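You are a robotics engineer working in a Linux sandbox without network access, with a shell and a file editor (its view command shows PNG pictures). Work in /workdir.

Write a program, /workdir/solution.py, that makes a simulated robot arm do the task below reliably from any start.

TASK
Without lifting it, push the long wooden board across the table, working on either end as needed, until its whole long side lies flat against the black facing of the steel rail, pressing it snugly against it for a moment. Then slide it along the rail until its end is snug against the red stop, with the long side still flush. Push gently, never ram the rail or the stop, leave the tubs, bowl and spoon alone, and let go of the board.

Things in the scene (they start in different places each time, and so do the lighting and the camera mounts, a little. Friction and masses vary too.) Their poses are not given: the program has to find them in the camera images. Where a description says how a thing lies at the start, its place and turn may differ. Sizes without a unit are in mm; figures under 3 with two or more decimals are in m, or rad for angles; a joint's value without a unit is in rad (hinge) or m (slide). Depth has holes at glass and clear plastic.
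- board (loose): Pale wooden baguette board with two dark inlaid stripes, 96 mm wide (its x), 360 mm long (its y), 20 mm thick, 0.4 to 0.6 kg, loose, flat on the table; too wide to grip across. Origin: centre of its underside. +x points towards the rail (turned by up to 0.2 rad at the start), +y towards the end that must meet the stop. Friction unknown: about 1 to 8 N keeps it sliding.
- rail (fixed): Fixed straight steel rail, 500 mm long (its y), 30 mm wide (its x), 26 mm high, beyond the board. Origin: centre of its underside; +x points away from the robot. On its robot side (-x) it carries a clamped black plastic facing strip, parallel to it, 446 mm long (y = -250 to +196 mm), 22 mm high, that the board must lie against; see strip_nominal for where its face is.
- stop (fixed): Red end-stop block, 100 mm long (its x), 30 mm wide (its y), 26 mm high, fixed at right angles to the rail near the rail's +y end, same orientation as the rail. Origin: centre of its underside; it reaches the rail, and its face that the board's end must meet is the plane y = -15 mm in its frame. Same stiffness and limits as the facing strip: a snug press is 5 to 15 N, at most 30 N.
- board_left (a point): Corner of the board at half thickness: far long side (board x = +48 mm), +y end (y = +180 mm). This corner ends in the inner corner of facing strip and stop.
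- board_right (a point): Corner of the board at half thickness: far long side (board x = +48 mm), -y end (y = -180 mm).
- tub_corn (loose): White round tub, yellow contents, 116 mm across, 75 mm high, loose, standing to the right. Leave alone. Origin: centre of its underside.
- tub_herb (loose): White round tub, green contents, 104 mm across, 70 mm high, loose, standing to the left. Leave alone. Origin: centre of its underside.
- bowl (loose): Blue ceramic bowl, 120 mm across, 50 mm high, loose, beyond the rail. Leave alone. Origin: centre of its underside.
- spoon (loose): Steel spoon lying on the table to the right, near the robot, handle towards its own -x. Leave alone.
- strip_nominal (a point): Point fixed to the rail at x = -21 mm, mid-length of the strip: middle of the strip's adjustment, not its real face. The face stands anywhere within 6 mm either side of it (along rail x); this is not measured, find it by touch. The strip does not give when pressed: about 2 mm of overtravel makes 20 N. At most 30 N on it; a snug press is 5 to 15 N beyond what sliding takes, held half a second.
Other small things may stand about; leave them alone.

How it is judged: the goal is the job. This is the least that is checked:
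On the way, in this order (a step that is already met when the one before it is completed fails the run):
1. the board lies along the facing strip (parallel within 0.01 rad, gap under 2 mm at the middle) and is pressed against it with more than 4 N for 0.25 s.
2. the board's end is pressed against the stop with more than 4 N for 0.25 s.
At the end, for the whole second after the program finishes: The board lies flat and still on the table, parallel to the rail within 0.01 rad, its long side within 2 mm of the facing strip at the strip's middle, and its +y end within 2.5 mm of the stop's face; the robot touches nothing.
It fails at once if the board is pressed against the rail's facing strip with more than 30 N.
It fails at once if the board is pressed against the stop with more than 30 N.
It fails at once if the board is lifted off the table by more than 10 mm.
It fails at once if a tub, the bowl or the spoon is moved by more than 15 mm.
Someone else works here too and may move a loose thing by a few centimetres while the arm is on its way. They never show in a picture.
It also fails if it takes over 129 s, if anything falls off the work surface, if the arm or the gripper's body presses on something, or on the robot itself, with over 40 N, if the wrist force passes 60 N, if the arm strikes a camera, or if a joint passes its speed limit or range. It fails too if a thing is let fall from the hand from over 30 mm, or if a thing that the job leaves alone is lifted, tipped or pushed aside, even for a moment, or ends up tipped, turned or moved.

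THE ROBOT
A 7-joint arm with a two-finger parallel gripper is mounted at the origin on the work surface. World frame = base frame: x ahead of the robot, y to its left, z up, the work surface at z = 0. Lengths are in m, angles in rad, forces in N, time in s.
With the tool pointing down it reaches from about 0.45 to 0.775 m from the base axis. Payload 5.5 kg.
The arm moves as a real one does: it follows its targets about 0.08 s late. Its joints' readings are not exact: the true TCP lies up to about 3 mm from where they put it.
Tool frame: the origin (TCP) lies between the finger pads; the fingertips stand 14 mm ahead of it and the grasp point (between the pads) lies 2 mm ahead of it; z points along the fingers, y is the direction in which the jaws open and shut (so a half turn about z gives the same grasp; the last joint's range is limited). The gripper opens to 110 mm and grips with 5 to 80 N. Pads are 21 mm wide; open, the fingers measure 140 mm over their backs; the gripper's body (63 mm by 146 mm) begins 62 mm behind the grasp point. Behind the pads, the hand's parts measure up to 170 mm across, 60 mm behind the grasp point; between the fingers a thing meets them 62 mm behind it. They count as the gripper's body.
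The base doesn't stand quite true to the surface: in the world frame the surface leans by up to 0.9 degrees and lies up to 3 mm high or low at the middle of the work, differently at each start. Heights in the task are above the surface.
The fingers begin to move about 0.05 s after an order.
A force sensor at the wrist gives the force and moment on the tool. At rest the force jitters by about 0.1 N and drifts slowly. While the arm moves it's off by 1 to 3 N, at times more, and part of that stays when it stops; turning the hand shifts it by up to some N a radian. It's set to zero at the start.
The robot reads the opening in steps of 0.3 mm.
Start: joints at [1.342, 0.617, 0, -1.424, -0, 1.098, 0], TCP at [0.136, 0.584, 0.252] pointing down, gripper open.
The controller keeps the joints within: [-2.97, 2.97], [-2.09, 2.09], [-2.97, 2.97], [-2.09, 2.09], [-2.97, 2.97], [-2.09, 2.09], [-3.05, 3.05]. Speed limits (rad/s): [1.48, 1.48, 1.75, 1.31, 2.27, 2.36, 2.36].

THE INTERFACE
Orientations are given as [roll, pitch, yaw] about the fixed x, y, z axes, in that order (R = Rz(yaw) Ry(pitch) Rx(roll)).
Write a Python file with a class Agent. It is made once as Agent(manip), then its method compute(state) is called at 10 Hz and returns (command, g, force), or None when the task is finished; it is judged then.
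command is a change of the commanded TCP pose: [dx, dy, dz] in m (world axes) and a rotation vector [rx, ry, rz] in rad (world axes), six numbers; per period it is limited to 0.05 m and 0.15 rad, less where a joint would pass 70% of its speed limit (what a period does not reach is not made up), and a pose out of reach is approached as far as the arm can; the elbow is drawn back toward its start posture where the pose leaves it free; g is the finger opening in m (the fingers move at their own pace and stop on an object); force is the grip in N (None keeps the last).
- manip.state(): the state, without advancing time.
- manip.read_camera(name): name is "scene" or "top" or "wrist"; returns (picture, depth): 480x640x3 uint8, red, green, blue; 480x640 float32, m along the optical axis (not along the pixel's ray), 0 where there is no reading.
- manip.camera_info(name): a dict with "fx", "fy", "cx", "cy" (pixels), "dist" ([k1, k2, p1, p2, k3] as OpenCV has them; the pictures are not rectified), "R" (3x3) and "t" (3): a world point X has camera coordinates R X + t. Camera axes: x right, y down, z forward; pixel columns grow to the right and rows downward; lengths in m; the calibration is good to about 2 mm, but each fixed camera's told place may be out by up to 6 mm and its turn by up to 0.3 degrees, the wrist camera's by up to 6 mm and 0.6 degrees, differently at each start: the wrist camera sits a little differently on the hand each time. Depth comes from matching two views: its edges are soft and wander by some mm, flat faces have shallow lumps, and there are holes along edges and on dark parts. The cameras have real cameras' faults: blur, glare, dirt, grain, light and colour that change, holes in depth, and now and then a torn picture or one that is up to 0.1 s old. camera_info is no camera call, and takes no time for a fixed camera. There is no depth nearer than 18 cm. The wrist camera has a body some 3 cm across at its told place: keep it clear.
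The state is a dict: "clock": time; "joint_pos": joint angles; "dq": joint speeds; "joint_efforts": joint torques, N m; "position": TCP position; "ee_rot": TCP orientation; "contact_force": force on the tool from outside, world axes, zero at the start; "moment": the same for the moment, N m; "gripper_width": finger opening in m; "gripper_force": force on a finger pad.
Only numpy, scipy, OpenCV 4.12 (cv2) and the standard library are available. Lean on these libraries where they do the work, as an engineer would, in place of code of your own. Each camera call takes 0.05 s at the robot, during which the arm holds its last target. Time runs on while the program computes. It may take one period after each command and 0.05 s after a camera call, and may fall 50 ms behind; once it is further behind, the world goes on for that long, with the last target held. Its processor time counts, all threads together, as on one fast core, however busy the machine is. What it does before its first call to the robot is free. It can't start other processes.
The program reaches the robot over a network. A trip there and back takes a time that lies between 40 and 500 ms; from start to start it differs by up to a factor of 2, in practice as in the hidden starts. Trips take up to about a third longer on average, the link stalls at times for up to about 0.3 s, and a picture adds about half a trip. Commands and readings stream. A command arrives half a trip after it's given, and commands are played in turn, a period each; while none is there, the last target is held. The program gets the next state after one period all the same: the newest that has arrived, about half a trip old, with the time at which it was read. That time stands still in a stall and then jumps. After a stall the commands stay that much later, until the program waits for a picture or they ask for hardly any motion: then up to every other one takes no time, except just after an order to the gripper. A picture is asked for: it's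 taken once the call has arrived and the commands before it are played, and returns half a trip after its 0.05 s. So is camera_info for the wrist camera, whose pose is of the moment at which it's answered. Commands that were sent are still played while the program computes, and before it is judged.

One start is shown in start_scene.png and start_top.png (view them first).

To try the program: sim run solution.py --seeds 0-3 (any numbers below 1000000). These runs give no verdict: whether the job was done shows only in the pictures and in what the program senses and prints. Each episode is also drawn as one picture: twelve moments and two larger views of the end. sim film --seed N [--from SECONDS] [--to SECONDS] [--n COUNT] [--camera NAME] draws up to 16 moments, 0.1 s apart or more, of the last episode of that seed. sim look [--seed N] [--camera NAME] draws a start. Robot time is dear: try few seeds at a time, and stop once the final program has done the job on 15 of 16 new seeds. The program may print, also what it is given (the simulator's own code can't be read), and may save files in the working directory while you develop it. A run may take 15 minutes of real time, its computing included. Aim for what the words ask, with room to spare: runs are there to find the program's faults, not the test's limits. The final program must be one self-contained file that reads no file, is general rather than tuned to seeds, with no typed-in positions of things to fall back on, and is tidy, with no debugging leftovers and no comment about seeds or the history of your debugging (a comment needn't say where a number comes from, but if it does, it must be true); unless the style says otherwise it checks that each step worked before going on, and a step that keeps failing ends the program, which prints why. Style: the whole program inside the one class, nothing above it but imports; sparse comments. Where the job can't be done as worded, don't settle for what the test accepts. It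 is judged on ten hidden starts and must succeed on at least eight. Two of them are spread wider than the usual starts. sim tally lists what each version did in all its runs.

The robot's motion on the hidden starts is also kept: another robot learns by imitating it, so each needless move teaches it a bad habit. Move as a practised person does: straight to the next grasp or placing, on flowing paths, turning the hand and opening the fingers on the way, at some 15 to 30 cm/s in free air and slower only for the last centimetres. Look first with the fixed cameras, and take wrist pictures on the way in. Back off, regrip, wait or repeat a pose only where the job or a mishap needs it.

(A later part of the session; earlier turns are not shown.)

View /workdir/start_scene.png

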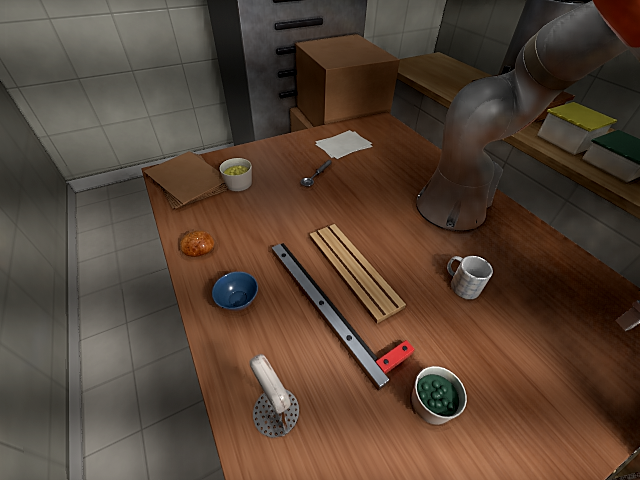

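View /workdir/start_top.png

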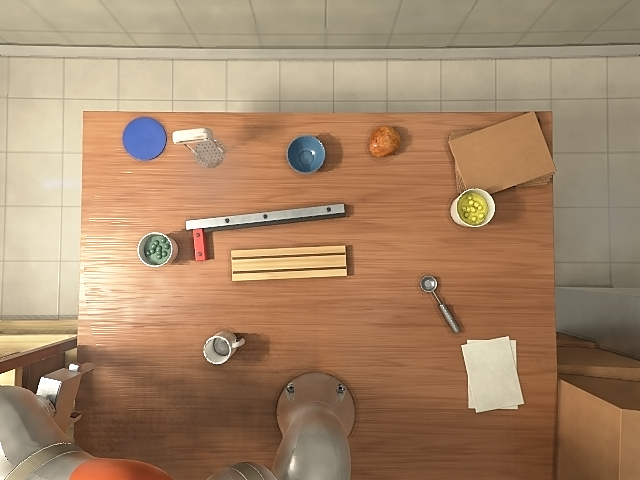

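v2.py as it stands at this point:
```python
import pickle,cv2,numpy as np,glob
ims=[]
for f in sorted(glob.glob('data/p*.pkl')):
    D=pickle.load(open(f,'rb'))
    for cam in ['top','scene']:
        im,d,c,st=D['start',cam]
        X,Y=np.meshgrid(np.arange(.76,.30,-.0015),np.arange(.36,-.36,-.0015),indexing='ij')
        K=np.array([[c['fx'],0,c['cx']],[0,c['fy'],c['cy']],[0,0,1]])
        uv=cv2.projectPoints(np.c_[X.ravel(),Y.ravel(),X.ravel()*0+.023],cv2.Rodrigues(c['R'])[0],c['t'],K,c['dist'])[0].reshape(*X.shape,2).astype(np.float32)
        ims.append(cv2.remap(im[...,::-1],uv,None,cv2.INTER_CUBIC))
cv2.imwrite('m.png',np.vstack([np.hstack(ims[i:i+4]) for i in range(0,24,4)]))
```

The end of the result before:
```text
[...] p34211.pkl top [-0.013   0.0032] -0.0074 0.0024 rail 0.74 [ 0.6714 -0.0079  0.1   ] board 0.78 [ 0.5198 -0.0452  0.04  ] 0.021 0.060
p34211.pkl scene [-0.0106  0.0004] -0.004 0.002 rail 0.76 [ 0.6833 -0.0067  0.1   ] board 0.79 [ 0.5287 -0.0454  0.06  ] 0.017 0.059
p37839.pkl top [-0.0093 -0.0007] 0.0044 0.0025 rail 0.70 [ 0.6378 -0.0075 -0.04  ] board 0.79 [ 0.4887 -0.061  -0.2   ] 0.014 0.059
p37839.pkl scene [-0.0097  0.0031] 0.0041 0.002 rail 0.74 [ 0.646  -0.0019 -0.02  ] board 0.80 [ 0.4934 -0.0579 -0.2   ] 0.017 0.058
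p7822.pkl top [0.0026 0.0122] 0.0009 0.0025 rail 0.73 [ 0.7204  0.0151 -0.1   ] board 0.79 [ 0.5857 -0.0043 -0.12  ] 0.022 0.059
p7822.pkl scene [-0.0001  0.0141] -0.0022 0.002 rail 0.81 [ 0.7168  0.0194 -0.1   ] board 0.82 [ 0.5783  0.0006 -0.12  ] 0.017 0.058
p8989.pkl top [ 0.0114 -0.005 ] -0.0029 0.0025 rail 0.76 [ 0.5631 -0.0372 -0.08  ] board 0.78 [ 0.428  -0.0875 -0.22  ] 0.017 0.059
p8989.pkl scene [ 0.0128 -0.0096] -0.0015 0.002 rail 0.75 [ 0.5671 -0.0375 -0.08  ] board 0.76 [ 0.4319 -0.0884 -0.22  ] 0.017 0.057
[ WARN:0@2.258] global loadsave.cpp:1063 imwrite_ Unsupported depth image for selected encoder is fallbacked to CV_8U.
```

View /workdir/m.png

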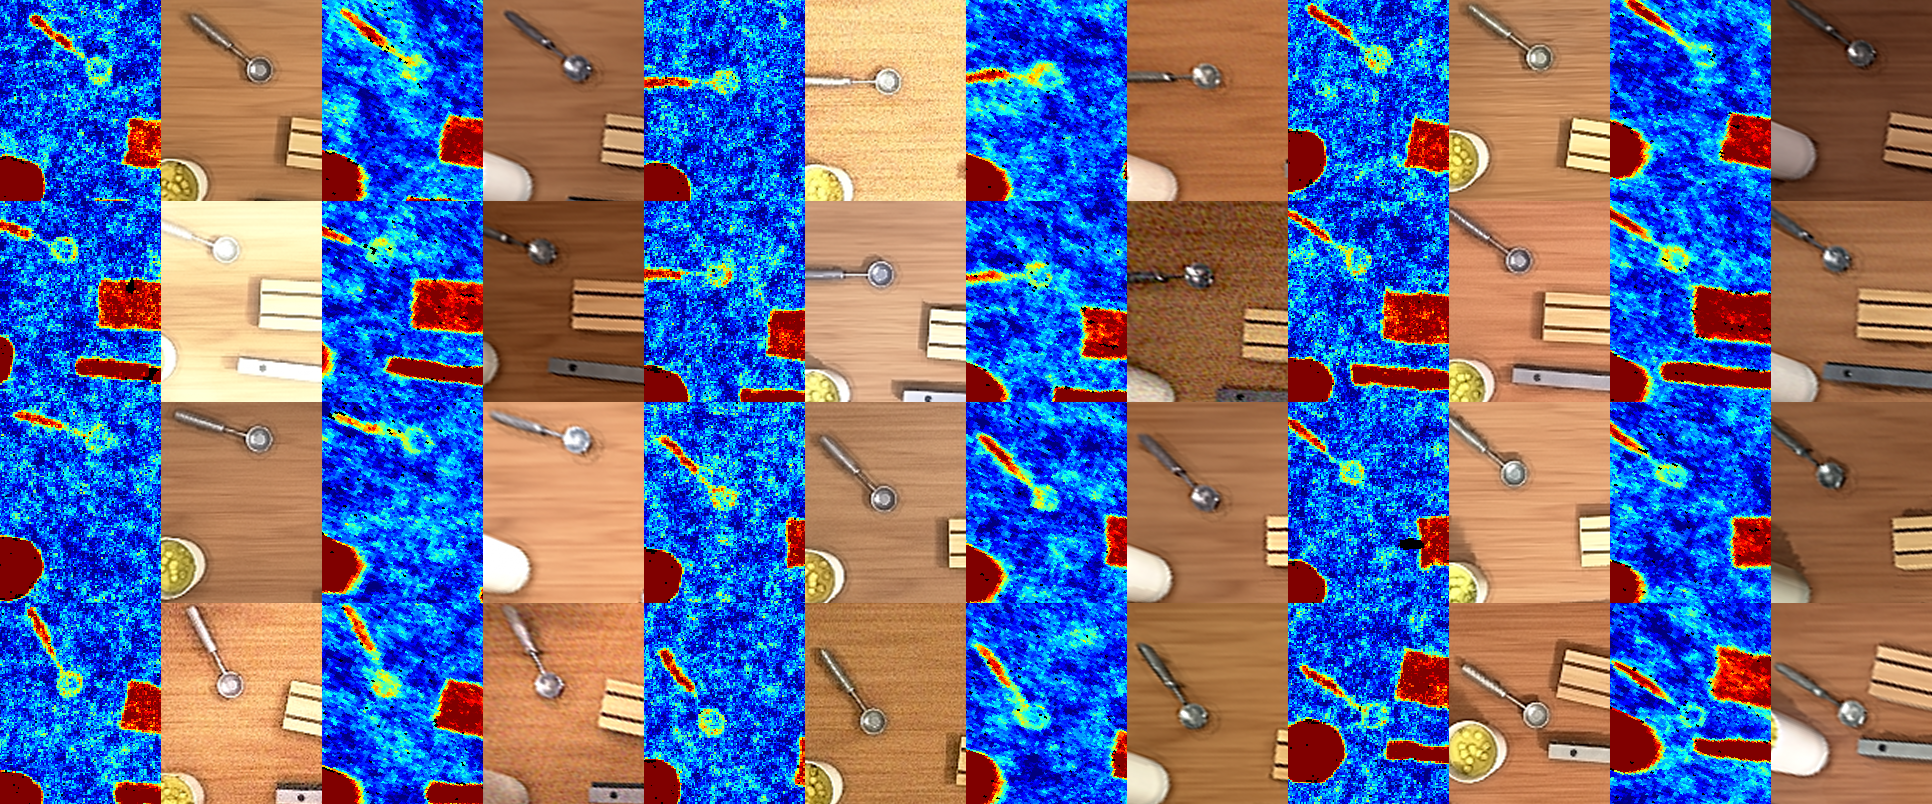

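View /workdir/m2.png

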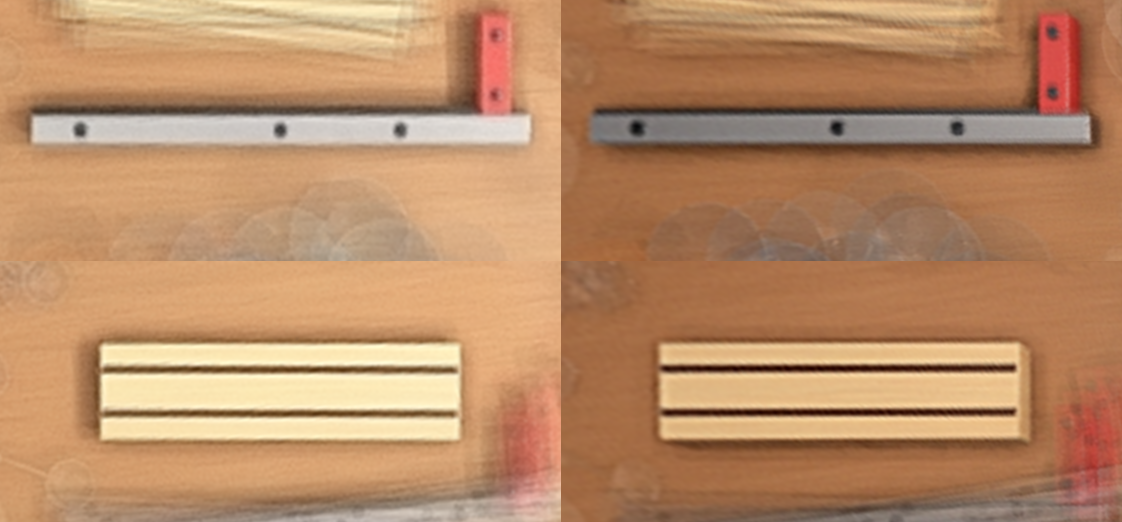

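```bash
cd /workdir; cat > solution.py <<'E'
import cv2
import numpy as np
from scipy import ndimage
from scipy.interpolate import BPoly
from scipy.optimize import least_squares
from scipy.spatial.transform import Rotation, Slerp


class Agent:
    """Pushes the board flush to the rail with two spread fingers, then to the stop with shut ones.

    Plans are made in the rail's frame: x across the rail, y along it, z above the table.
    """

    class Failure(Exception):
        pass

    DT = 0.1
    HALF = np.array([0.048, 0.180])
    THICK = 0.020
    STRIPE = 0.022
    STRIP_X, STRIP_PLAY = -0.021, 0.006
    STOP_X, STOP_Y = -0.115, 0.200
    BOLTS = np.array([[0, -0.2], [0, 0], [0, 0.12], [-0.035, 0.215], [-0.095, 0.215]])
    BOLT_Z = 0.028
    MAP_HALF, MAP_CELL = np.array([0.36, 0.48]), 0.003

    OPEN, SPREAD = 0.110, 0.0625
    TIP_Z, HOVER_Z = 0.010, 0.060
    STANDOFF = 0.022
    AIR_SPEED, PUSH_SPEED, ACCEL = 0.28, 0.05, 0.5
    PRESS = 10.0
    STIFFNESS = 10e3

    def __init__(self, manip):
        self.manip = manip
        self.job = self.run()
        self.planes, self.rails = {}, {}
        self.clutter = None
        self.opening = self.OPEN

    def compute(self, state):
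        self.state = state
        try:
            return next(self.job, None)
        except self.Failure as why:
            print("Stopped:", why)
            self.job = self.withdraw()
            return next(self.job, None)

    # ---- the job

    def run(self):
        self.pos = np.array(self.state["position"], float)
        self.rot = Rotation.from_euler("xyz", self.state["ee_rot"])
        self.facing = None
        self.survey()
        yield from self.approach()
        for _ in range(3):
            yield from self.clear_stop()
            if not (yield from self.push_to_strip()):
                continue
            if (yield from self.push_to_stop()):
                yield from self.withdraw()
                print("Done: the board lies against the strip and the stop.")
                return
        raise self.Failure("the board would not settle against the strip and the stop")

    def approach(self):
        spot, _ = self.plan_side()
        goal, rot = self.hand_pose(spot, (1, 0), self.HOVER_Z)
        bearing = np.mean([np.arctan2(p[1], p[0]) for p in (self.pos, goal)])
        swing = np.r_[np.hypot(*self.pos[:2]) * self.unit(bearing), self.pos[2]]
        yield from self.glide([([swing, goal + [0, 0, 0.15], goal], rot, self.AIR_SPEED)])
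        self.look()

    def clear_stop(self):
        """Backs the board off by its +y end if it would run into the stop on its way to the rail."""
        for _ in range(3):
            end = self.place(self.board, (0, self.HALF[1]))
            overlap = self.place(self.board, self.HALF)[1] - self.STOP_Y
            if overlap < -0.010 or end[0] > self.STOP_X - 0.025:
                return
            along = self.unit(self.board[2] + np.pi / 2)
            yield from self.stroke(end + self.STANDOFF * along, end - (overlap + 0.035) * along, (0, -1), 0.0)
            self.look()
        raise self.Failure("the board stays in front of the stop")

    def push_to_strip(self):
        spot, slant = self.plan_side()
        flush = self.STRIP_X - 2 * self.HALF[0]
        travel = max(flush - self.STRIP_PLAY - 0.014 - spot[0], 0.0)
        pause = spot + travel * np.array([1, slant])
        yield from self.stroke(spot, pause, (1, 0), self.OPEN)
        self.look()
        corner = self.place(self.board, self.HALF)
        if corner[1] > self.STOP_Y and corner[0] < self.STOP_X + 0.005:
            print("The board has met the stop's end.")
            return False
        fingers = pause[1] + np.array([-self.SPREAD, self.SPREAD])
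        yield from self.press((1, 0), flush - self.STRIP_PLAY - self.near_side(fingers).min(), 2 * self.STRIP_PLAY)
        if abs(self.board[2]) > 0.010 or abs(self.board[0] + self.HALF[0] - self.STRIP_X) > self.STRIP_PLAY + 0.003:
            print("The board is not flush with the strip.")
            return False
        self.flush = self.board
        # The fingers touch the board, which tells how far off the cameras place things across the rail.
        self.rail[:2] += (pause[0] + self.advance - self.near_side(fingers).mean()) * self.unit(self.rail[2])
        return True

    def push_to_stop(self):
        spot, _ = self.plan_end(self.board)
        snug = self.STOP_Y - 2 * self.HALF[1]
        # A slight slant keeps the board's trailing end on the strip.
        heading = (0.01, 1)
        pause = spot + max(snug - 0.014 - spot[1], 0.0) * np.array(heading)
        yield from self.stroke(spot, pause, (0, 1), 0.0)
        self.look()
        yield from self.press(heading, self.STOP_Y - self.HALF[1] - self.board[1], 0.0)
        off = np.r_[self.flush[0], self.STOP_Y - self.HALF[1], self.flush[2]] - self.board
        if off[0] > 0.0015 or off[1] > 0.004 or abs(off[2]) > 0.008:
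            print("The board is not snug in the corner.")
            return False
        return True

    def withdraw(self):
        if self.facing is not None:
            back = self.pos - 0.012 * self.heading(self.facing)
            yield from self.glide([([back, back + [0, 0, 0.01], back + [0, 0, 0.07]], self.rot, 0.15)])

    # ---- planning

    def near_side(self, y):
        x0, y0, turn = self.board
        return x0 - self.HALF[0] / np.cos(turn) - (y - y0) * np.tan(turn)

    def room(self, centre, half):
        """Least distance from a rectangle to the things that must be left alone."""
        lo, hi = (np.round((np.add(centre, s * np.array(half)) + self.MAP_HALF) / self.MAP_CELL).astype(int) for s in (-1, 1))
        cells = self.free[max(lo[0], 0):hi[0] + 1, max(lo[1], 0):hi[1] + 1]
        return cells.min() if cells.size else 0.0

    def plan_side(self):
        """Where the fingers come down behind the long side, and the push's slant along the rail."""
        middle = self.place(self.board, (-self.HALF[0], 0))
        flush = self.STRIP_X - self.HALF[0]
        travel = max(flush - self.HALF[0] - middle[0] - 0.02, 0.01)

        def slant_cost(slant):
            y = middle[1] + slant * travel
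            at_stop = max(y + self.HALF[1] + 0.025 - self.STOP_Y, 0)
            passing = self.room(((self.board[0] + flush) / 2, (middle[1] + y) / 2), self.HALF)
            return 0.003 * abs(slant) + 3 * at_stop + max(0.015 - passing, 0) + self.plan_end((flush, y, 0))[1]

        slant = min(np.linspace(-0.5, 0.5, 11), key=slant_cost)
        options = []
        for shift in np.linspace(-0.04, 0.04, 9):
            fingers = middle[1] + shift + np.array([-self.SPREAD, self.SPREAD])
            x = self.near_side(fingers).min() - self.STANDOFF
            lead_in = self.STANDOFF * slant
            room = min(self.room((x - 0.0105, y - lead_in), (0.0105, 0.0075)) for y in fingers)
            options.append((0.05 * abs(shift) + max(0.02 - room, 0), x, fingers.mean() - lead_in))
        return np.array(min(options)[1:]), slant

    def plan_end(self, board):
        """Where the shut fingers come down behind the -y end, and how cramped it is there.

        They push on the robot's side of the centre line, which turns the leading end into the strip.
        """
        options = []
        for side in (0.018, 0.027, 0.036):
            for standoff in (self.STANDOFF, 0.018, 0.014, 0.011):
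                spot = self.place(board, (-side, -self.HALF[1] - standoff))
                room = self.room(spot - [0, 0.015], (0.0105, 0.015))
                cost = 0.05 * (side - 0.018) + (max(0.02 - room, 0) ** 2 + (self.STANDOFF - standoff) ** 2) / 0.01
                options.append((cost, *spot))
        cost, *spot = min(options)
        return np.array(spot), cost

    def heading(self, direction):
        xy = self.place((0, 0, self.rail[2]), direction)
        return np.r_[xy, self.table[:2] @ xy] / np.hypot(*xy)

    def hand_pose(self, spot, facing, tip_z):
        """The TCP pose that puts the fingers' leading face at spot, with their tips at tip_z."""
        xy = self.place(self.rail, spot)
        ahead = self.heading(facing) * [1, 1, 0]
        across = facing[0] != 0
        # The hand leans over the board: to keep the wrist within the elbow's range, and the body off the tubs.
        for lean in np.arange(0.04 if across else 0.10, 0.6, 0.01):
            up = np.sin(lean) * ahead + [0, 0, np.cos(lean)]
            face = np.cos(lean) * ahead - [0, 0, np.sin(lean)]
            edge = np.r_[xy, self.table @ np.r_[xy, 1] + tip_z] - (self.THICK - self.TIP_Z) * np.tan(lean) * ahead
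            tcp = edge + 0.014 * up - (0.0105 if across else 0.015) * face
            if not across or np.hypot(*(tcp + 0.27 * up)[:2]) > 0.428:
                break
        down = Rotation.from_euler("xyz", [np.pi, 0, np.pi + self.rail[2]])
        return tcp, Rotation.from_rotvec(lean * np.cross([0, 0, 1], ahead)) * down

    # ---- motion

    def step(self, pos, rot):
        command = np.r_[pos - self.pos, (rot * self.rot.inv()).as_rotvec()]
        self.pos, self.rot = pos, rot
        return command, self.opening, 20.0

    def glide(self, legs, opening=None):
        """Follows Bezier legs (control points, orientation at the end, speed) as one smooth motion."""
        points, limits, rots = [self.pos[None]], [[legs[0][2]]], [self.rot]
        for control, rot, speed in legs:
            curve = BPoly(np.vstack([points[-1][-1], *control])[:, None], [0, 1])
            points.append(curve(np.linspace(0, 1, 101)[1:]))
            limits.append(np.full(100, speed))
            rots.append(rot)
        points = np.vstack(points)
        arc = np.r_[0, np.cumsum(np.linalg.norm(np.diff(points, axis=0), axis=1) + 1e-9)]
        s, ds = np.linspace(0, arc[-1], int(arc[-1] / 0.0005) + 3, retstep=True)
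        path = np.column_stack([np.interp(s, arc, c) for c in points.T])
        path = np.pad(path, ((40, 40), (0, 0)), "reflect", reflect_type="odd")
        path = ndimage.gaussian_filter1d(path, 7, axis=0)[40:-40]
        bend = np.linalg.norm(np.gradient(np.gradient(path, ds, axis=0), ds, axis=0), axis=1)
        v2 = np.minimum(np.interp(s, arc, np.concatenate(limits)) ** 2, self.ACCEL / (bend + 1e-6))
        v2[[0, -1]] = 0
        ramp = 2 * self.ACCEL * s
        v2 = np.minimum(np.minimum.accumulate(v2 - ramp) + ramp, np.minimum.accumulate((v2 + ramp)[::-1])[::-1] - ramp)
        v = np.sqrt(np.maximum(v2, 1e-12))
        time = np.r_[0, np.cumsum(2 * ds / (v[1:] + v[:-1]))]
        turn = Slerp(arc[::100], Rotation.concatenate(rots))
        start = self.pos
        for at in np.interp(np.linspace(0, time[-1], int(time[-1] / self.DT) + 2)[1:], time, s):
            if np.linalg.norm(self.state["contact_force"]) > 28:
                self.pos = self.pos
                raise self.Failure("the hand met something unexpected")
            if opening is not None and np.linalg.norm(self.pos - start) > 0.005:
                self.opening = opening
            yield self.step(np.array([np.interp(at, s, c) for c in path.T]), turn(at))

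    def stroke(self, spot, goal, facing, opening):
        """Hops to spot beside the board and, without stopping there, pushes on to goal."""
        low, low_rot = self.hand_pose(spot, facing, self.TIP_Z)
        end, end_rot = self.hand_pose(goal, facing, self.TIP_Z)
        legs, start = [], self.pos
        if self.facing is not None:
            start = start - 0.010 * self.heading(self.facing)
            legs.append(([start], self.rot, 0.08))
        top = low[2] + self.HOVER_Z - self.TIP_Z
        leave, arrive = np.r_[start[:2], top], np.r_[low[:2], top]
        legs.append(([leave, leave, arrive, arrive, low], low_rot, self.AIR_SPEED))
        legs.append(([end], end_rot, self.PUSH_SPEED))
        self.facing = facing
        yield from self.glide(legs, opening)

    def press(self, direction, free, play):
        """Pushes on by `free`, feels for the face within `play` beyond that, and holds a snug press."""
        axis = self.heading(direction)
        origin = self.pos
        if free > 0.004:
            yield from self.glide([([origin + (free - 0.003) * axis], self.rot, 0.03)])
        ordered = axis @ (self.pos - origin)
        places, forces, held = [], [], 0
        deadline = self.state["clock"] + 25
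        while held < 3:
            place = axis @ (self.state["position"] - origin)
            force = -axis @ self.state["contact_force"]
            places.append(place)
            forces.append(force)
            behind = place - np.array(places)
            earlier = np.array(forces)[(behind > 0.002) & (behind < 0.006)]
            sliding = np.median(earlier) if len(earlier) else min(forces)
            lack = sliding + self.PRESS - force
            held = held + 1 if abs(lack) < 2.5 else 0
            if place > max(free, 0) + play + 0.035 or self.state["clock"] > deadline:
                raise self.Failure("no firm contact where the cameras show it")
            # The target leads the last reading only by what the missing force takes, so no delay can overload.
            ordered += np.clip(place + lack / self.STIFFNESS + force * self.GIVE - ordered, -0.0003, 0.0005)
            yield self.step(origin + ordered * axis, self.rot)
        self.advance = place
        self.look()

    GIVE = 0.0

    # ---- vision

    def survey(self):
        """Finds the table, the rail and the board in both fixed cameras, which have to agree."""
        for _ in range(4):
            self.planes, self.rails, boards, views = {}, {}, {}, {}
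            for name in ("top", "scene"):
                views[name] = view = self.capture(name)
                rail = self.find_rail(view)
                if rail is not None:
                    self.rails[name] = rail
                    boards[name] = self.find_board(view, rail)
            boards = {name: b for name, b in boards.items() if b is not None}
            if len(boards) == 2 and (abs(boards["top"] - boards["scene"]) < [0.004, 0.006, 0.015]).all():
                break
        if not boards:
            raise self.Failure("the rail or the board is not to be seen")
        name = next(iter(boards))
        self.board = boards[name]
        self.rail = np.mean(list(self.rails.values()), axis=0)
        self.table = np.mean(list(self.planes.values()), axis=0)
        # The surface's height is known beforehand better than the cameras tell it.
        self.table[2] -= 0.6 * self.table @ np.r_[self.place(self.rail, self.board[:2]), 1]
        self.map_clutter(views[name], self.rails[name])

    def look(self):
        for name in 2 * list(self.rails):
            view = self.capture(name)
            board = self.find_board(view, self.rails[name])
            if board is not None:
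                self.board = board
                self.map_clutter(view, self.rails[name])
                return
        raise self.Failure("the board is lost from sight")

    def capture(self, name):
        """An undistorted picture, each pixel's height above the table, and the projection."""
        picture, depth = self.manip.read_camera(name)
        cam = self.manip.camera_info(name)
        K = np.array([[cam["fx"], 0, cam["cx"]], [0, cam["fy"], cam["cy"]], [0, 0, 1]])
        R, t = np.array(cam["R"]), np.array(cam["t"])
        maps = cv2.initUndistortRectifyMap(K, np.array(cam["dist"]), None, K, depth.shape[::-1], cv2.CV_32FC1)
        depth = cv2.remap(depth, *maps, cv2.INTER_NEAREST)
        v, u = np.indices(depth.shape)
        cloud = (np.dstack([(u - K[0, 2]) / K[0, 0] * depth, (v - K[1, 2]) / K[1, 1] * depth, depth]) - t) @ R
        if name not in self.planes:
            near = cloud[(abs(cloud - [0.52, 0, 0]) < [0.27, 0.45, 0.04]).all(axis=2)][::5]
            A = np.c_[near[:, :2], np.ones(len(near))]
            plane = np.array([0, 0, np.median(near[:, 2])])
            for tolerance in (0.012, 0.008, 0.005, 0.005):
                on = abs(A @ plane - near[:, 2]) < tolerance
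                plane = np.linalg.lstsq(A[on], near[on, 2], rcond=None)[0]
            self.planes[name] = plane
        plane = self.planes[name]
        height = np.where(depth > 0, cloud @ np.r_[-plane[:2], 1] - plane[2], np.nan)
        return {"colour": cv2.remap(picture, *maps, cv2.INTER_CUBIC).astype(np.float32),
                "height": height.astype(np.float32), "plane": plane, "projection": K @ np.c_[R, t]}

    @staticmethod
    def unit(angle):
        return np.array([np.cos(angle), np.sin(angle)])

    @staticmethod
    def place(pose, points):
        c, s = np.cos(pose[2]), np.sin(pose[2])
        return np.array(points) @ [[c, s], [-s, c]] + pose[:2]

    def compose(self, pose, local):
        return np.r_[self.place(pose, local[:2]), pose[2] + local[2]]

    @staticmethod
    def patch(view, layer, pose, z, half, cell):
        """A layer resampled on the level z around pose: rows along its x, columns along its y."""
        c, s = np.cos(pose[2]), np.sin(pose[2])
        nx, ny = (round(h / cell) for h in half)
        H = (view["projection"] @ np.array([[1, 0, 0], [0, 1, 0], view["plane"] + [0, 0, z], [0, 0, 1]])
             @ [[c, -s, pose[0]], [s, c, pose[1]], [0, 0, 1]] @ [[0, cell, -nx * cell], [cell, 0, -ny * cell], [0, 0, 1]])
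        mode = cv2.INTER_CUBIC if layer == "colour" else cv2.INTER_NEAREST
        return cv2.warpPerspective(view[layer], H, (2 * ny + 1, 2 * nx + 1), flags=cv2.WARP_INVERSE_MAP | mode)

    @staticmethod
    def grid(half, cell):
        return np.meshgrid(*(np.arange(-round(h / cell), round(h / cell) + 1) * cell for h in half), indexing="ij")

    @staticmethod
    def peak(profile):
        """The offset of a profile's maximum from its middle, in fractions of a sample."""
        i = np.argmax(profile[1:-1]) + 1
        a, b, c = profile[i - 1:i + 2]
        return i - (len(profile) - 1) / 2 + np.clip(0.5 * (a - c) / min(a - 2 * b + c, -1e-9), -1, 1)

    def on_fixture(self, x, y, margin):
        rail = (x > self.STRIP_X - margin) & (x < 0.015 + margin) & (abs(y) < 0.25 + margin)
        stop = (x > self.STOP_X - margin) & (x < 0) & (abs(y - self.STOP_Y - 0.015) < 0.015 + margin)
        return rail | stop

    def match_shape(self, raised, shape, cell):
        """The best pose of a raised shape in a map, relative to the map's middle, and its score."""
        shape = shape.astype(np.uint8)
        ring = cv2.dilate(shape, np.ones((9, 9), np.uint8)) - shape
        template = (shape / shape.sum() - ring / ring.sum()).astype(np.float32)
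        middle = (np.array(raised.shape) - 1) / 2
        best = (-1, None)
        for turn in np.arange(-0.54, 0.55, 0.03):
            M = cv2.getRotationMatrix2D(tuple(middle[::-1]), -np.degrees(turn), 1)
            scores = cv2.matchTemplate(cv2.warpAffine(raised, M, raised.shape[::-1]), template, cv2.TM_CCORR)
            if scores.max() > best[0]:
                at = np.unravel_index(scores.argmax(), scores.shape) - (np.array(scores.shape) - 1) / 2
                best = (scores.max(), np.r_[self.place((0, 0, turn), at * cell), turn])
        return best

    def raised(self, view, pose, z, half, cell):
        """1 where something of height z lies, 0 where not, a half where the camera cannot tell."""
        height = self.patch(view, "height", pose, z, half, cell)
        level = np.where(height > 0.045, 0, np.clip(height / z, 0, 1))
        return np.where(height < 0.1, level, 0.5).astype(np.float32)

    def find_rail(self, view):
        """The rail's pose: roughly from its outline with the stop, finely from their bolt heads."""
        cell, workspace = 0.004, np.array([0.6, 0, 0])
        shape = self.on_fixture(*self.grid((0.136, 0.272), cell), 0)
        score, pose = self.match_shape(self.raised(view, workspace, 0.025, (0.4, 0.55), cell), shape, cell)
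        if score < 0.5:
            return None
        pose = pose + workspace
        for reach in (12, 5):
            red = self.patch(view, "colour", pose, self.BOLT_Z, (0.13, 0.25), 0.001)[..., 0]
            x, y = self.grid((0.012, 0.012), 0.001)
            head = np.exp(-(np.hypot(x, y) / 0.006) ** 4) * (np.hypot(x, y) < 0.012)
            spot = np.where(np.hypot(x, y) < 0.012, head.sum() / (np.hypot(x, y) < 0.012).sum() - head, 0)
            dark = cv2.filter2D(red, -1, spot)
            seen = []
            for i, j in np.round(self.BOLTS * 1000).astype(int) + [130, 250]:
                window = dark[i - reach:i + reach + 1, j - reach:j + reach + 1]
                seen.append([self.peak(window.max(axis=1)), self.peak(window.max(axis=0))])
            seen = self.BOLTS + np.array(seen) / 1000
            fit = least_squares(lambda p: (self.place(p, self.BOLTS) - seen).ravel(), np.zeros(3), loss="soft_l1", f_scale=0.001)
            pose = self.compose(pose, fit.x)
        self.misfit = np.linalg.norm(fit.fun.reshape(-1, 2), axis=1)
        return pose if np.sort(self.misfit)[-2] < 0.002 and self.misfit[0] < 0.002 else None

    def find_board(self, view, rail):
        """The board's pose in the rail's frame: roughly from its outline, finely from its stripes."""
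        cell, half, centre = 0.004, (0.2, 0.4), np.array([-0.14, 0, 0])
        raised = self.raised(view, self.compose(rail, centre), self.THICK, half, cell)
        x, y = self.grid(half, cell)
        raised[self.on_fixture(x + centre[0], y, 0.002)] = 0
        x, y = self.grid(self.HALF + 0.02, cell)
        score, pose = self.match_shape(raised, (abs(x) <= self.HALF[0]) & (abs(y) <= self.HALF[1]), cell)
        if score < 0.3:
            return None
        pose = pose + centre

        offset = abs(abs(np.arange(-33, 34)) - self.STRIPE * 1000)
        stripe, flank = 1.0 * (offset <= 3), 1.0 * ((offset > 5) & (offset <= 11))
        kernel = (flank / flank.sum() - stripe / stripe.sum())[:, None]
        stations = np.arange(-160, 161, 20)
        for _ in range(2):
            window = (self.compose(rail, pose), self.THICK, (0.05, 0.22), 0.001)
            grey = self.patch(view, "colour", *window).mean(axis=2)
            contrast = cv2.filter2D(grey, -1, kernel)[38:63]
            covered = (~(self.patch(view, "height", *window)[20:81] < 0.04)).mean(axis=0) > 0.5
            clear = [y for y in stations if not covered[205 + y:236 + y].any()]
            if len(clear) < 5:
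                return None
            along = np.array(clear) / 1000
            across = np.array([self.peak(contrast[:, 210 + y:231 + y].mean(axis=1)) for y in clear]) / 1000
            fit = least_squares(lambda p: p[0] - p[1] * along - across, np.zeros(2), loss="cauchy", f_scale=0.0007)
            pose = self.compose(pose, (fit.x[0], 0, fit.x[1]))
        on_line = abs(fit.fun) < 0.0015
        if on_line.mean() < 0.75 or np.ptp(along[on_line]) < 0.12:
            return None

        strength = contrast[12] / max(np.median(contrast[12, 220 + np.array(clear)]), 1e-3)
        shifts = []
        for inward in (slice(None), slice(None, None, -1)):
            if not covered[inward][25:70].any():
                rise = np.convolve(np.clip(strength[inward], -0.3, 1.3), np.r_[np.ones(10), 0, -np.ones(10)] / 10, "same")[27:58]
                if rise.max() > 0.4:
                    shifts.append(self.peak(rise) * (inward.step or 1) / 1000)
        self.dbg = (score, len(clear), on_line.mean(), fit.fun.std(), shifts)
        if not shifts or np.ptp(shifts) > 0.007:
            return None
        return self.compose(pose, (0, np.mean(shifts), 0))

    def map_clutter(self, view, rail):
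        """Updates the map of other things on the table wherever the arm does not hide it."""
        window = (rail, 0.008, self.MAP_HALF, self.MAP_CELL)
        height = self.patch(view, "height", *window)
        colour = cv2.GaussianBlur(self.patch(view, "colour", *window), (0, 0), 1)
        x, y = self.grid(self.MAP_HALF, self.MAP_CELL)
        local = self.place((0, 0, -self.board[2]), np.dstack([x, y]) - self.board[:2])
        known = (abs(local) < self.HALF + 0.010).all(axis=2) | self.on_fixture(x, y, 0.016)
        level = cv2.GaussianBlur(np.where(known, 0, np.clip(np.nan_to_num(height), -0.01, 0.012)), (0, 0), 1.5)
        # The spoon barely stands out in depth, but it is much greyer than the wood.
        grey = np.clip(150 * colour[..., 2] / (colour[..., 0] + 1), 0, 255).astype(np.uint8)
        grey = grey.astype(int) - cv2.medianBlur(grey, 51) > 20
        labels, count = ndimage.label(((level > 0.005) | (grey & (level > 0.001))) & ~known)
        bulk = np.bincount(labels.ravel(), level.ravel() > 0.005)
        clutter = (bulk > 15)[labels] & (labels > 0)
        if self.clutter is not None:
            hand = self.place((0, 0, -self.rail[2]), self.pos[:2] - self.rail[:2])
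            hidden = ndimage.maximum_filter(height > 0.12, 21) | (np.hypot(x - hand[0], y - hand[1]) < 0.12)
            clutter = np.where(hidden, self.clutter, clutter)
        self.clutter = clutter
        self.free = ndimage.distance_transform_edt(~clutter) * self.MAP_CELL
E
cat > off.py <<'E'
import pickle,glob,numpy as np,cv2,time
from solution import Agent
np.set_printoptions(precision=1,suppress=True,linewidth=200)
class M:
    def __init__(s,D): s.D=D; s.tag='start'
    def read_camera(s,c): return s.D[s.tag,c][:2]
    def camera_info(s,c): return s.D[s.tag,c][2]
ims=[];df=[]
for f in sorted(glob.glob('data/p*.pkl')):
    D=pickle.load(open(f,'rb')); m=M(D); a=Agent(m); B=[]
    for tag in ['start','lo']:
      m.tag=tag
      for c in ['top','scene']:
        if (tag,c) not in D: continue
        t=time.time(); v=a.capture(c); r=a.find_rail(v) if tag=='start' else a.rails[c]; a.rails[c]=r;t1=time.time()
        b=a.find_board(v,r) if r is not None else None; B.append(b)
        print(f[5:11],tag,c,None if r is None else r*1e3,a.misfit*1e3,None if b is None else b*1e3,np.array(a.dbg[:3]),round(a.dbg[3]*1e3,2),np.array(a.dbg[4])*1e3,'%.2f %.2f'%(t1-t,time.time()-t1))
    df.append(B[0]-B[1])
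    m.tag='start'; t=time.time();a.survey();t1=time.time(); sp=a.plan_side(); print('   plan',sp[0]*1e3,sp[1],t1-t,time.time()-t1)
    im=np.clip(a.patch(a.capture('top'),'colour',a.rails['top'],.008,a.MAP_HALF,a.MAP_CELL),0,255).astype(np.uint8)[...,::-1].copy()
    im=cv2.resize(im,None,fx=1.5,fy=1.5);cv2.drawContours(im,cv2.findContours(cv2.resize(a.clutter.astype(np.uint8),None,fx=1.5,fy=1.5),cv2.RETR_LIST,1)[0],-1,(255,0,0),1); ims.append(im[::-1,::-1])
df=np.array(df)*1e3;print(df,df.mean(0),df.std(0))
cv2.imwrite('m.png',np.vstack([np.hstack(ims[i:i+4]) for i in range(0,12,4)]))
E
python3 off.py
```

View /workdir/m.png

```text
p12461 start top [ 693.5  -54.3 -105. ] [0.7 0.2 0.2 0.3 0.7] [-138.6  -14.8  -24.2] [ 0.8 17.   1. ] 0.06 [1.6 0.9] 0.11 0.02
p12461 start scene [693.5 -53.2 -99.4] [0.9 0.4 0.2 0.3 0.2] [-139.   -15.7  -25.9] [ 0.8 17.   1. ] 0.04 [-3.1 -4.2] 0.10 0.02
   plan [-210.1  -13.7] 0.0 0.2415907382965088 0.0035829544067382812
p12755 start top [587.7  92.6  65.8] [0.6 0.7 0.3 1.6 0.4] [-141.9  -35.4 -179.2] [ 0.8 17.   1. ] 0.11 [ 2.1 -0.4] 0.09 0.02
p12755 start scene [580.3  93.2  66.3] [0.7 0.2 0.1 0.2 0.5] [-142.1  -36.3 -177.5] [ 0.8 17.   1. ] 0.05 [-3.9 -4.4] 0.09 0.02
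   plan [-222.5  -26.8] 0.0 0.224517822265625 0.0032744407653808594
p15567 start top [702.2 -34.9 -64. ] [0.6 0.6 0.1 0.6 0.7] [-140.7  -44.3  -87.5] [ 0.8 17.   1. ] 0.05 [ 0.5 -0.9] 0.09 0.02
p15567 start scene [699.4 -29.7 -69.1] [0.7 0.2 0.1 0.3 0.4] [-140.8  -45.7  -87.7] [ 0.8 17.   1. ] 0.03 [-5.3 -5.8] 0.09 0.02
   plan [-216.   -40.1] 0.0 0.2435166835784912 0.003335714340209961
p2091. start top [ 603.2  -84.6 -110.2] [0.9 0.4 0.8 0.9 0.7] [-136.   -40.4   56. ] [ 0.8 17.   1. ] 0.32 [ 0.4 -1.4] 0.09 0.02
p2091. start scene [ 611.2  -87.1 -108.3] [0.9 0.1 0.3 0.4 0.3] [-136.7  -42.4   57.8] [ 0.8 17.   1. ] 0.07 [-6.5 -6.6] 0.10 0.02
   plan [-209.4  -43.1] 0.0 0.23933744430541992 0.003271341323852539
p23631 start top [652.6 -42.  -55.5] [0.4 0.2 0.3 0.4 0.1] [-124.7  -27.1  -23.7] [ 0.8 17.   1. ] 0.23 [-1.8 -3.4] 0.10 0.02
p23631 start scene [657.1 -40.9 -49. ] [0.8 0.7 0.6 0.2 0.4] [-124.7  -27.8  -22.3] [ 0.8 17.   1. ] 0.09 [-2.8 -3.8] 0.10 0.02
   plan [-196.2  -25.9] 0.0 0.23944568634033203 0.0033097267150878906
p26176 start top [ 616.9 -111.7  -86.6] [1.2 0.6 0.1 0.6 1.3] [-126.4  -18.5   28. ] [ 0.8 17.   1. ] 0.12 [1.8 0.3] 0.10 0.02
p26176 start scene [ 619.7 -111.1  -87.5] [1.4 0.3 0.1 0.6 0.6] [-127.1  -19.7   27. ] [ 0.8 17.   1. ] 0.09 [-0.5  0.3] 0.09 0.02
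   plan [-198.1  -19.9] 0.0 0.24271821975708008 0.003304719924926758
p26968 start top [629.1  96.5  66.1] [0.5 0.4 0.1 0.2 0.8] [-140.6  -47.6 -112.3] [ 0.7 17.   1. ] 0.12 [-2.6 -4.1] 0.09 0.02
p26968 start scene [636.   98.2  68.9] [0.9 0.3 0.5 0.2 0.4] [-141.5  -48.8 -113.5] [ 0.8 17.   1. ] 0.06 [-4.4 -4.9] 0.10 0.02
   plan [-217.3  -42.2] 0.0 0.24936938285827637 0.0035283565521240234
p31384 start top [682.3  21.9  20.4] [0.4 0.3 0.4 0.5 0.7] [-151.5  -39.8  -26.1] [ 0.8 17.   1. ] 0.18 [ 0.1 -0.4] 0.12 0.02
p31384 start scene [684.1  28.1  21. ] [0.7 0.  0.2 0.2 0.3] [-151.7  -41.3  -24.1] [ 0.8 17.   1. ] 0.05 [-5.2 -6. ] 0.11 0.02
   plan [-223.2  -38.6] 0.0 0.25339412689208984 0.003248929977416992
p34211 start top [669.6  -6.2 109.2] [0.5 0.3 0.3 0.8 0.2] [-153.6  -22.2  -61.3] [ 0.8 17.   1. ] 0.2 [1.3 0.8] 0.09 0.02
p34211 start scene [677.9 -10.8 107.7] [0.6 0.2 0.5 0.2 0.5] [-154.1  -22.8  -59.7] [ 0.8 17.   1. ] 0.07 [-3.3 -4. ] 0.09 0.02
p34211 lo top [669.6  -6.2 109.2] [0.6 0.2 0.5 0.2 0.5] [-153.6  -22.2  -61.6] [ 0.6 17.   1. ] 0.16 [1.2 0.9] 0.01 0.02
p34211 lo scene [677.9 -10.8 107.7] [0.6 0.2 0.5 0.2 0.5] [-154.1  -22.8  -59.7] [ 0.8 17.   1. ] 0.07 [-3.3 -4. ] 0.01 0.02
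   plan [-227.4  -19.2] 0.0 0.24907708168029785 0.0032796859741210938
p37839 start top [641.2  -7.6 -28.6] [0.5 0.3 0.5 0.2 0.5] [-151.2  -57.2 -175.5] [ 0.8 17.   1. ] 0.08 [2.6 0.7] 0.11 0.02
p37839 start scene [645.9  -6.1 -26. ] [1.2 0.2 0.5 0.2 0.2] [-151.6  -57.6 -175.7] [ 0.8 17.   1. ] 0.05 [-1.8 -3.6] 0.10 0.02
   plan [-231.6  -48.8] 0.0 0.2458178997039795 0.0033218860626220703
p7822. start top [722.4  14.  -99.4] [0.2 0.5 0.9 0.6 0.7] [-135.2  -30.8  -24.4] [ 0.8 17.   1. ] 0.04 [1.  1.8] 0.12 0.02
p7822. start scene [715.4  17.8 -99.1] [0.2 0.3 0.2 0.3 0.2] [-135.1  -32.3  -23.7] [ 0.8 17.   1. ] 0.05 [-3.9 -4.5] 0.10 0.02
p7822. lo top [722.4  14.  -99.4] [0.2 0.3 0.2 0.3 0.2] [-135.2  -30.8  -24.4] [ 0.7 17.   1. ] 0.05 [1.  1.6] 0.02 0.02
p7822. lo scene [715.4  17.8 -99.1] [0.2 0.3 0.2 0.3 0.2] [-135.1  -32.3  -23.7] [ 0.8 17.   1. ] 0.05 [-3.9 -4.5] 0.01 0.02
   plan [-206.7  -29.6] 0.0 0.2362222671508789 0.003539562225341797
p8989. start top [562.1 -37.8 -75.8] [0.3 0.1 0.6 0.3 0.2] [-129.2  -60.2 -143.5] [ 0.8 17.   1. ] 0.06 [-2.5 -1.3] 0.10 0.02
p8989. start scene [564.2 -42.8 -78.4] [0.4 0.3 0.4 0.3 0.1] [-129.5  -61.  -140.6] [ 0.7 17.   1. ] 0.05 [-6.  -7.5] 0.10 0.02
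   plan [-207.7  -64.3] 0.5 0.253770112991333 0.0031566619873046875
[[ 0.5  0.9  1.6]
 [ 0.2  0.9 -1.7]
 [ 0.1  1.4  0.2]
 [ 0.7  2.  -1.8]
 [-0.   0.7 -1.5]
 [ 0.7  1.2  1. ]
 [ 1.   1.2  1.1]
 [ 0.2  1.5 -2. ]
 [ 0.5  0.7 -1.6]
 [ 0.4  0.3  0.2]
 [-0.1  1.6 -0.7]
 [ 0.3  0.8 -2.9]] [ 0.4  1.1 -0.7] [0.3 0.4 1.4]
```

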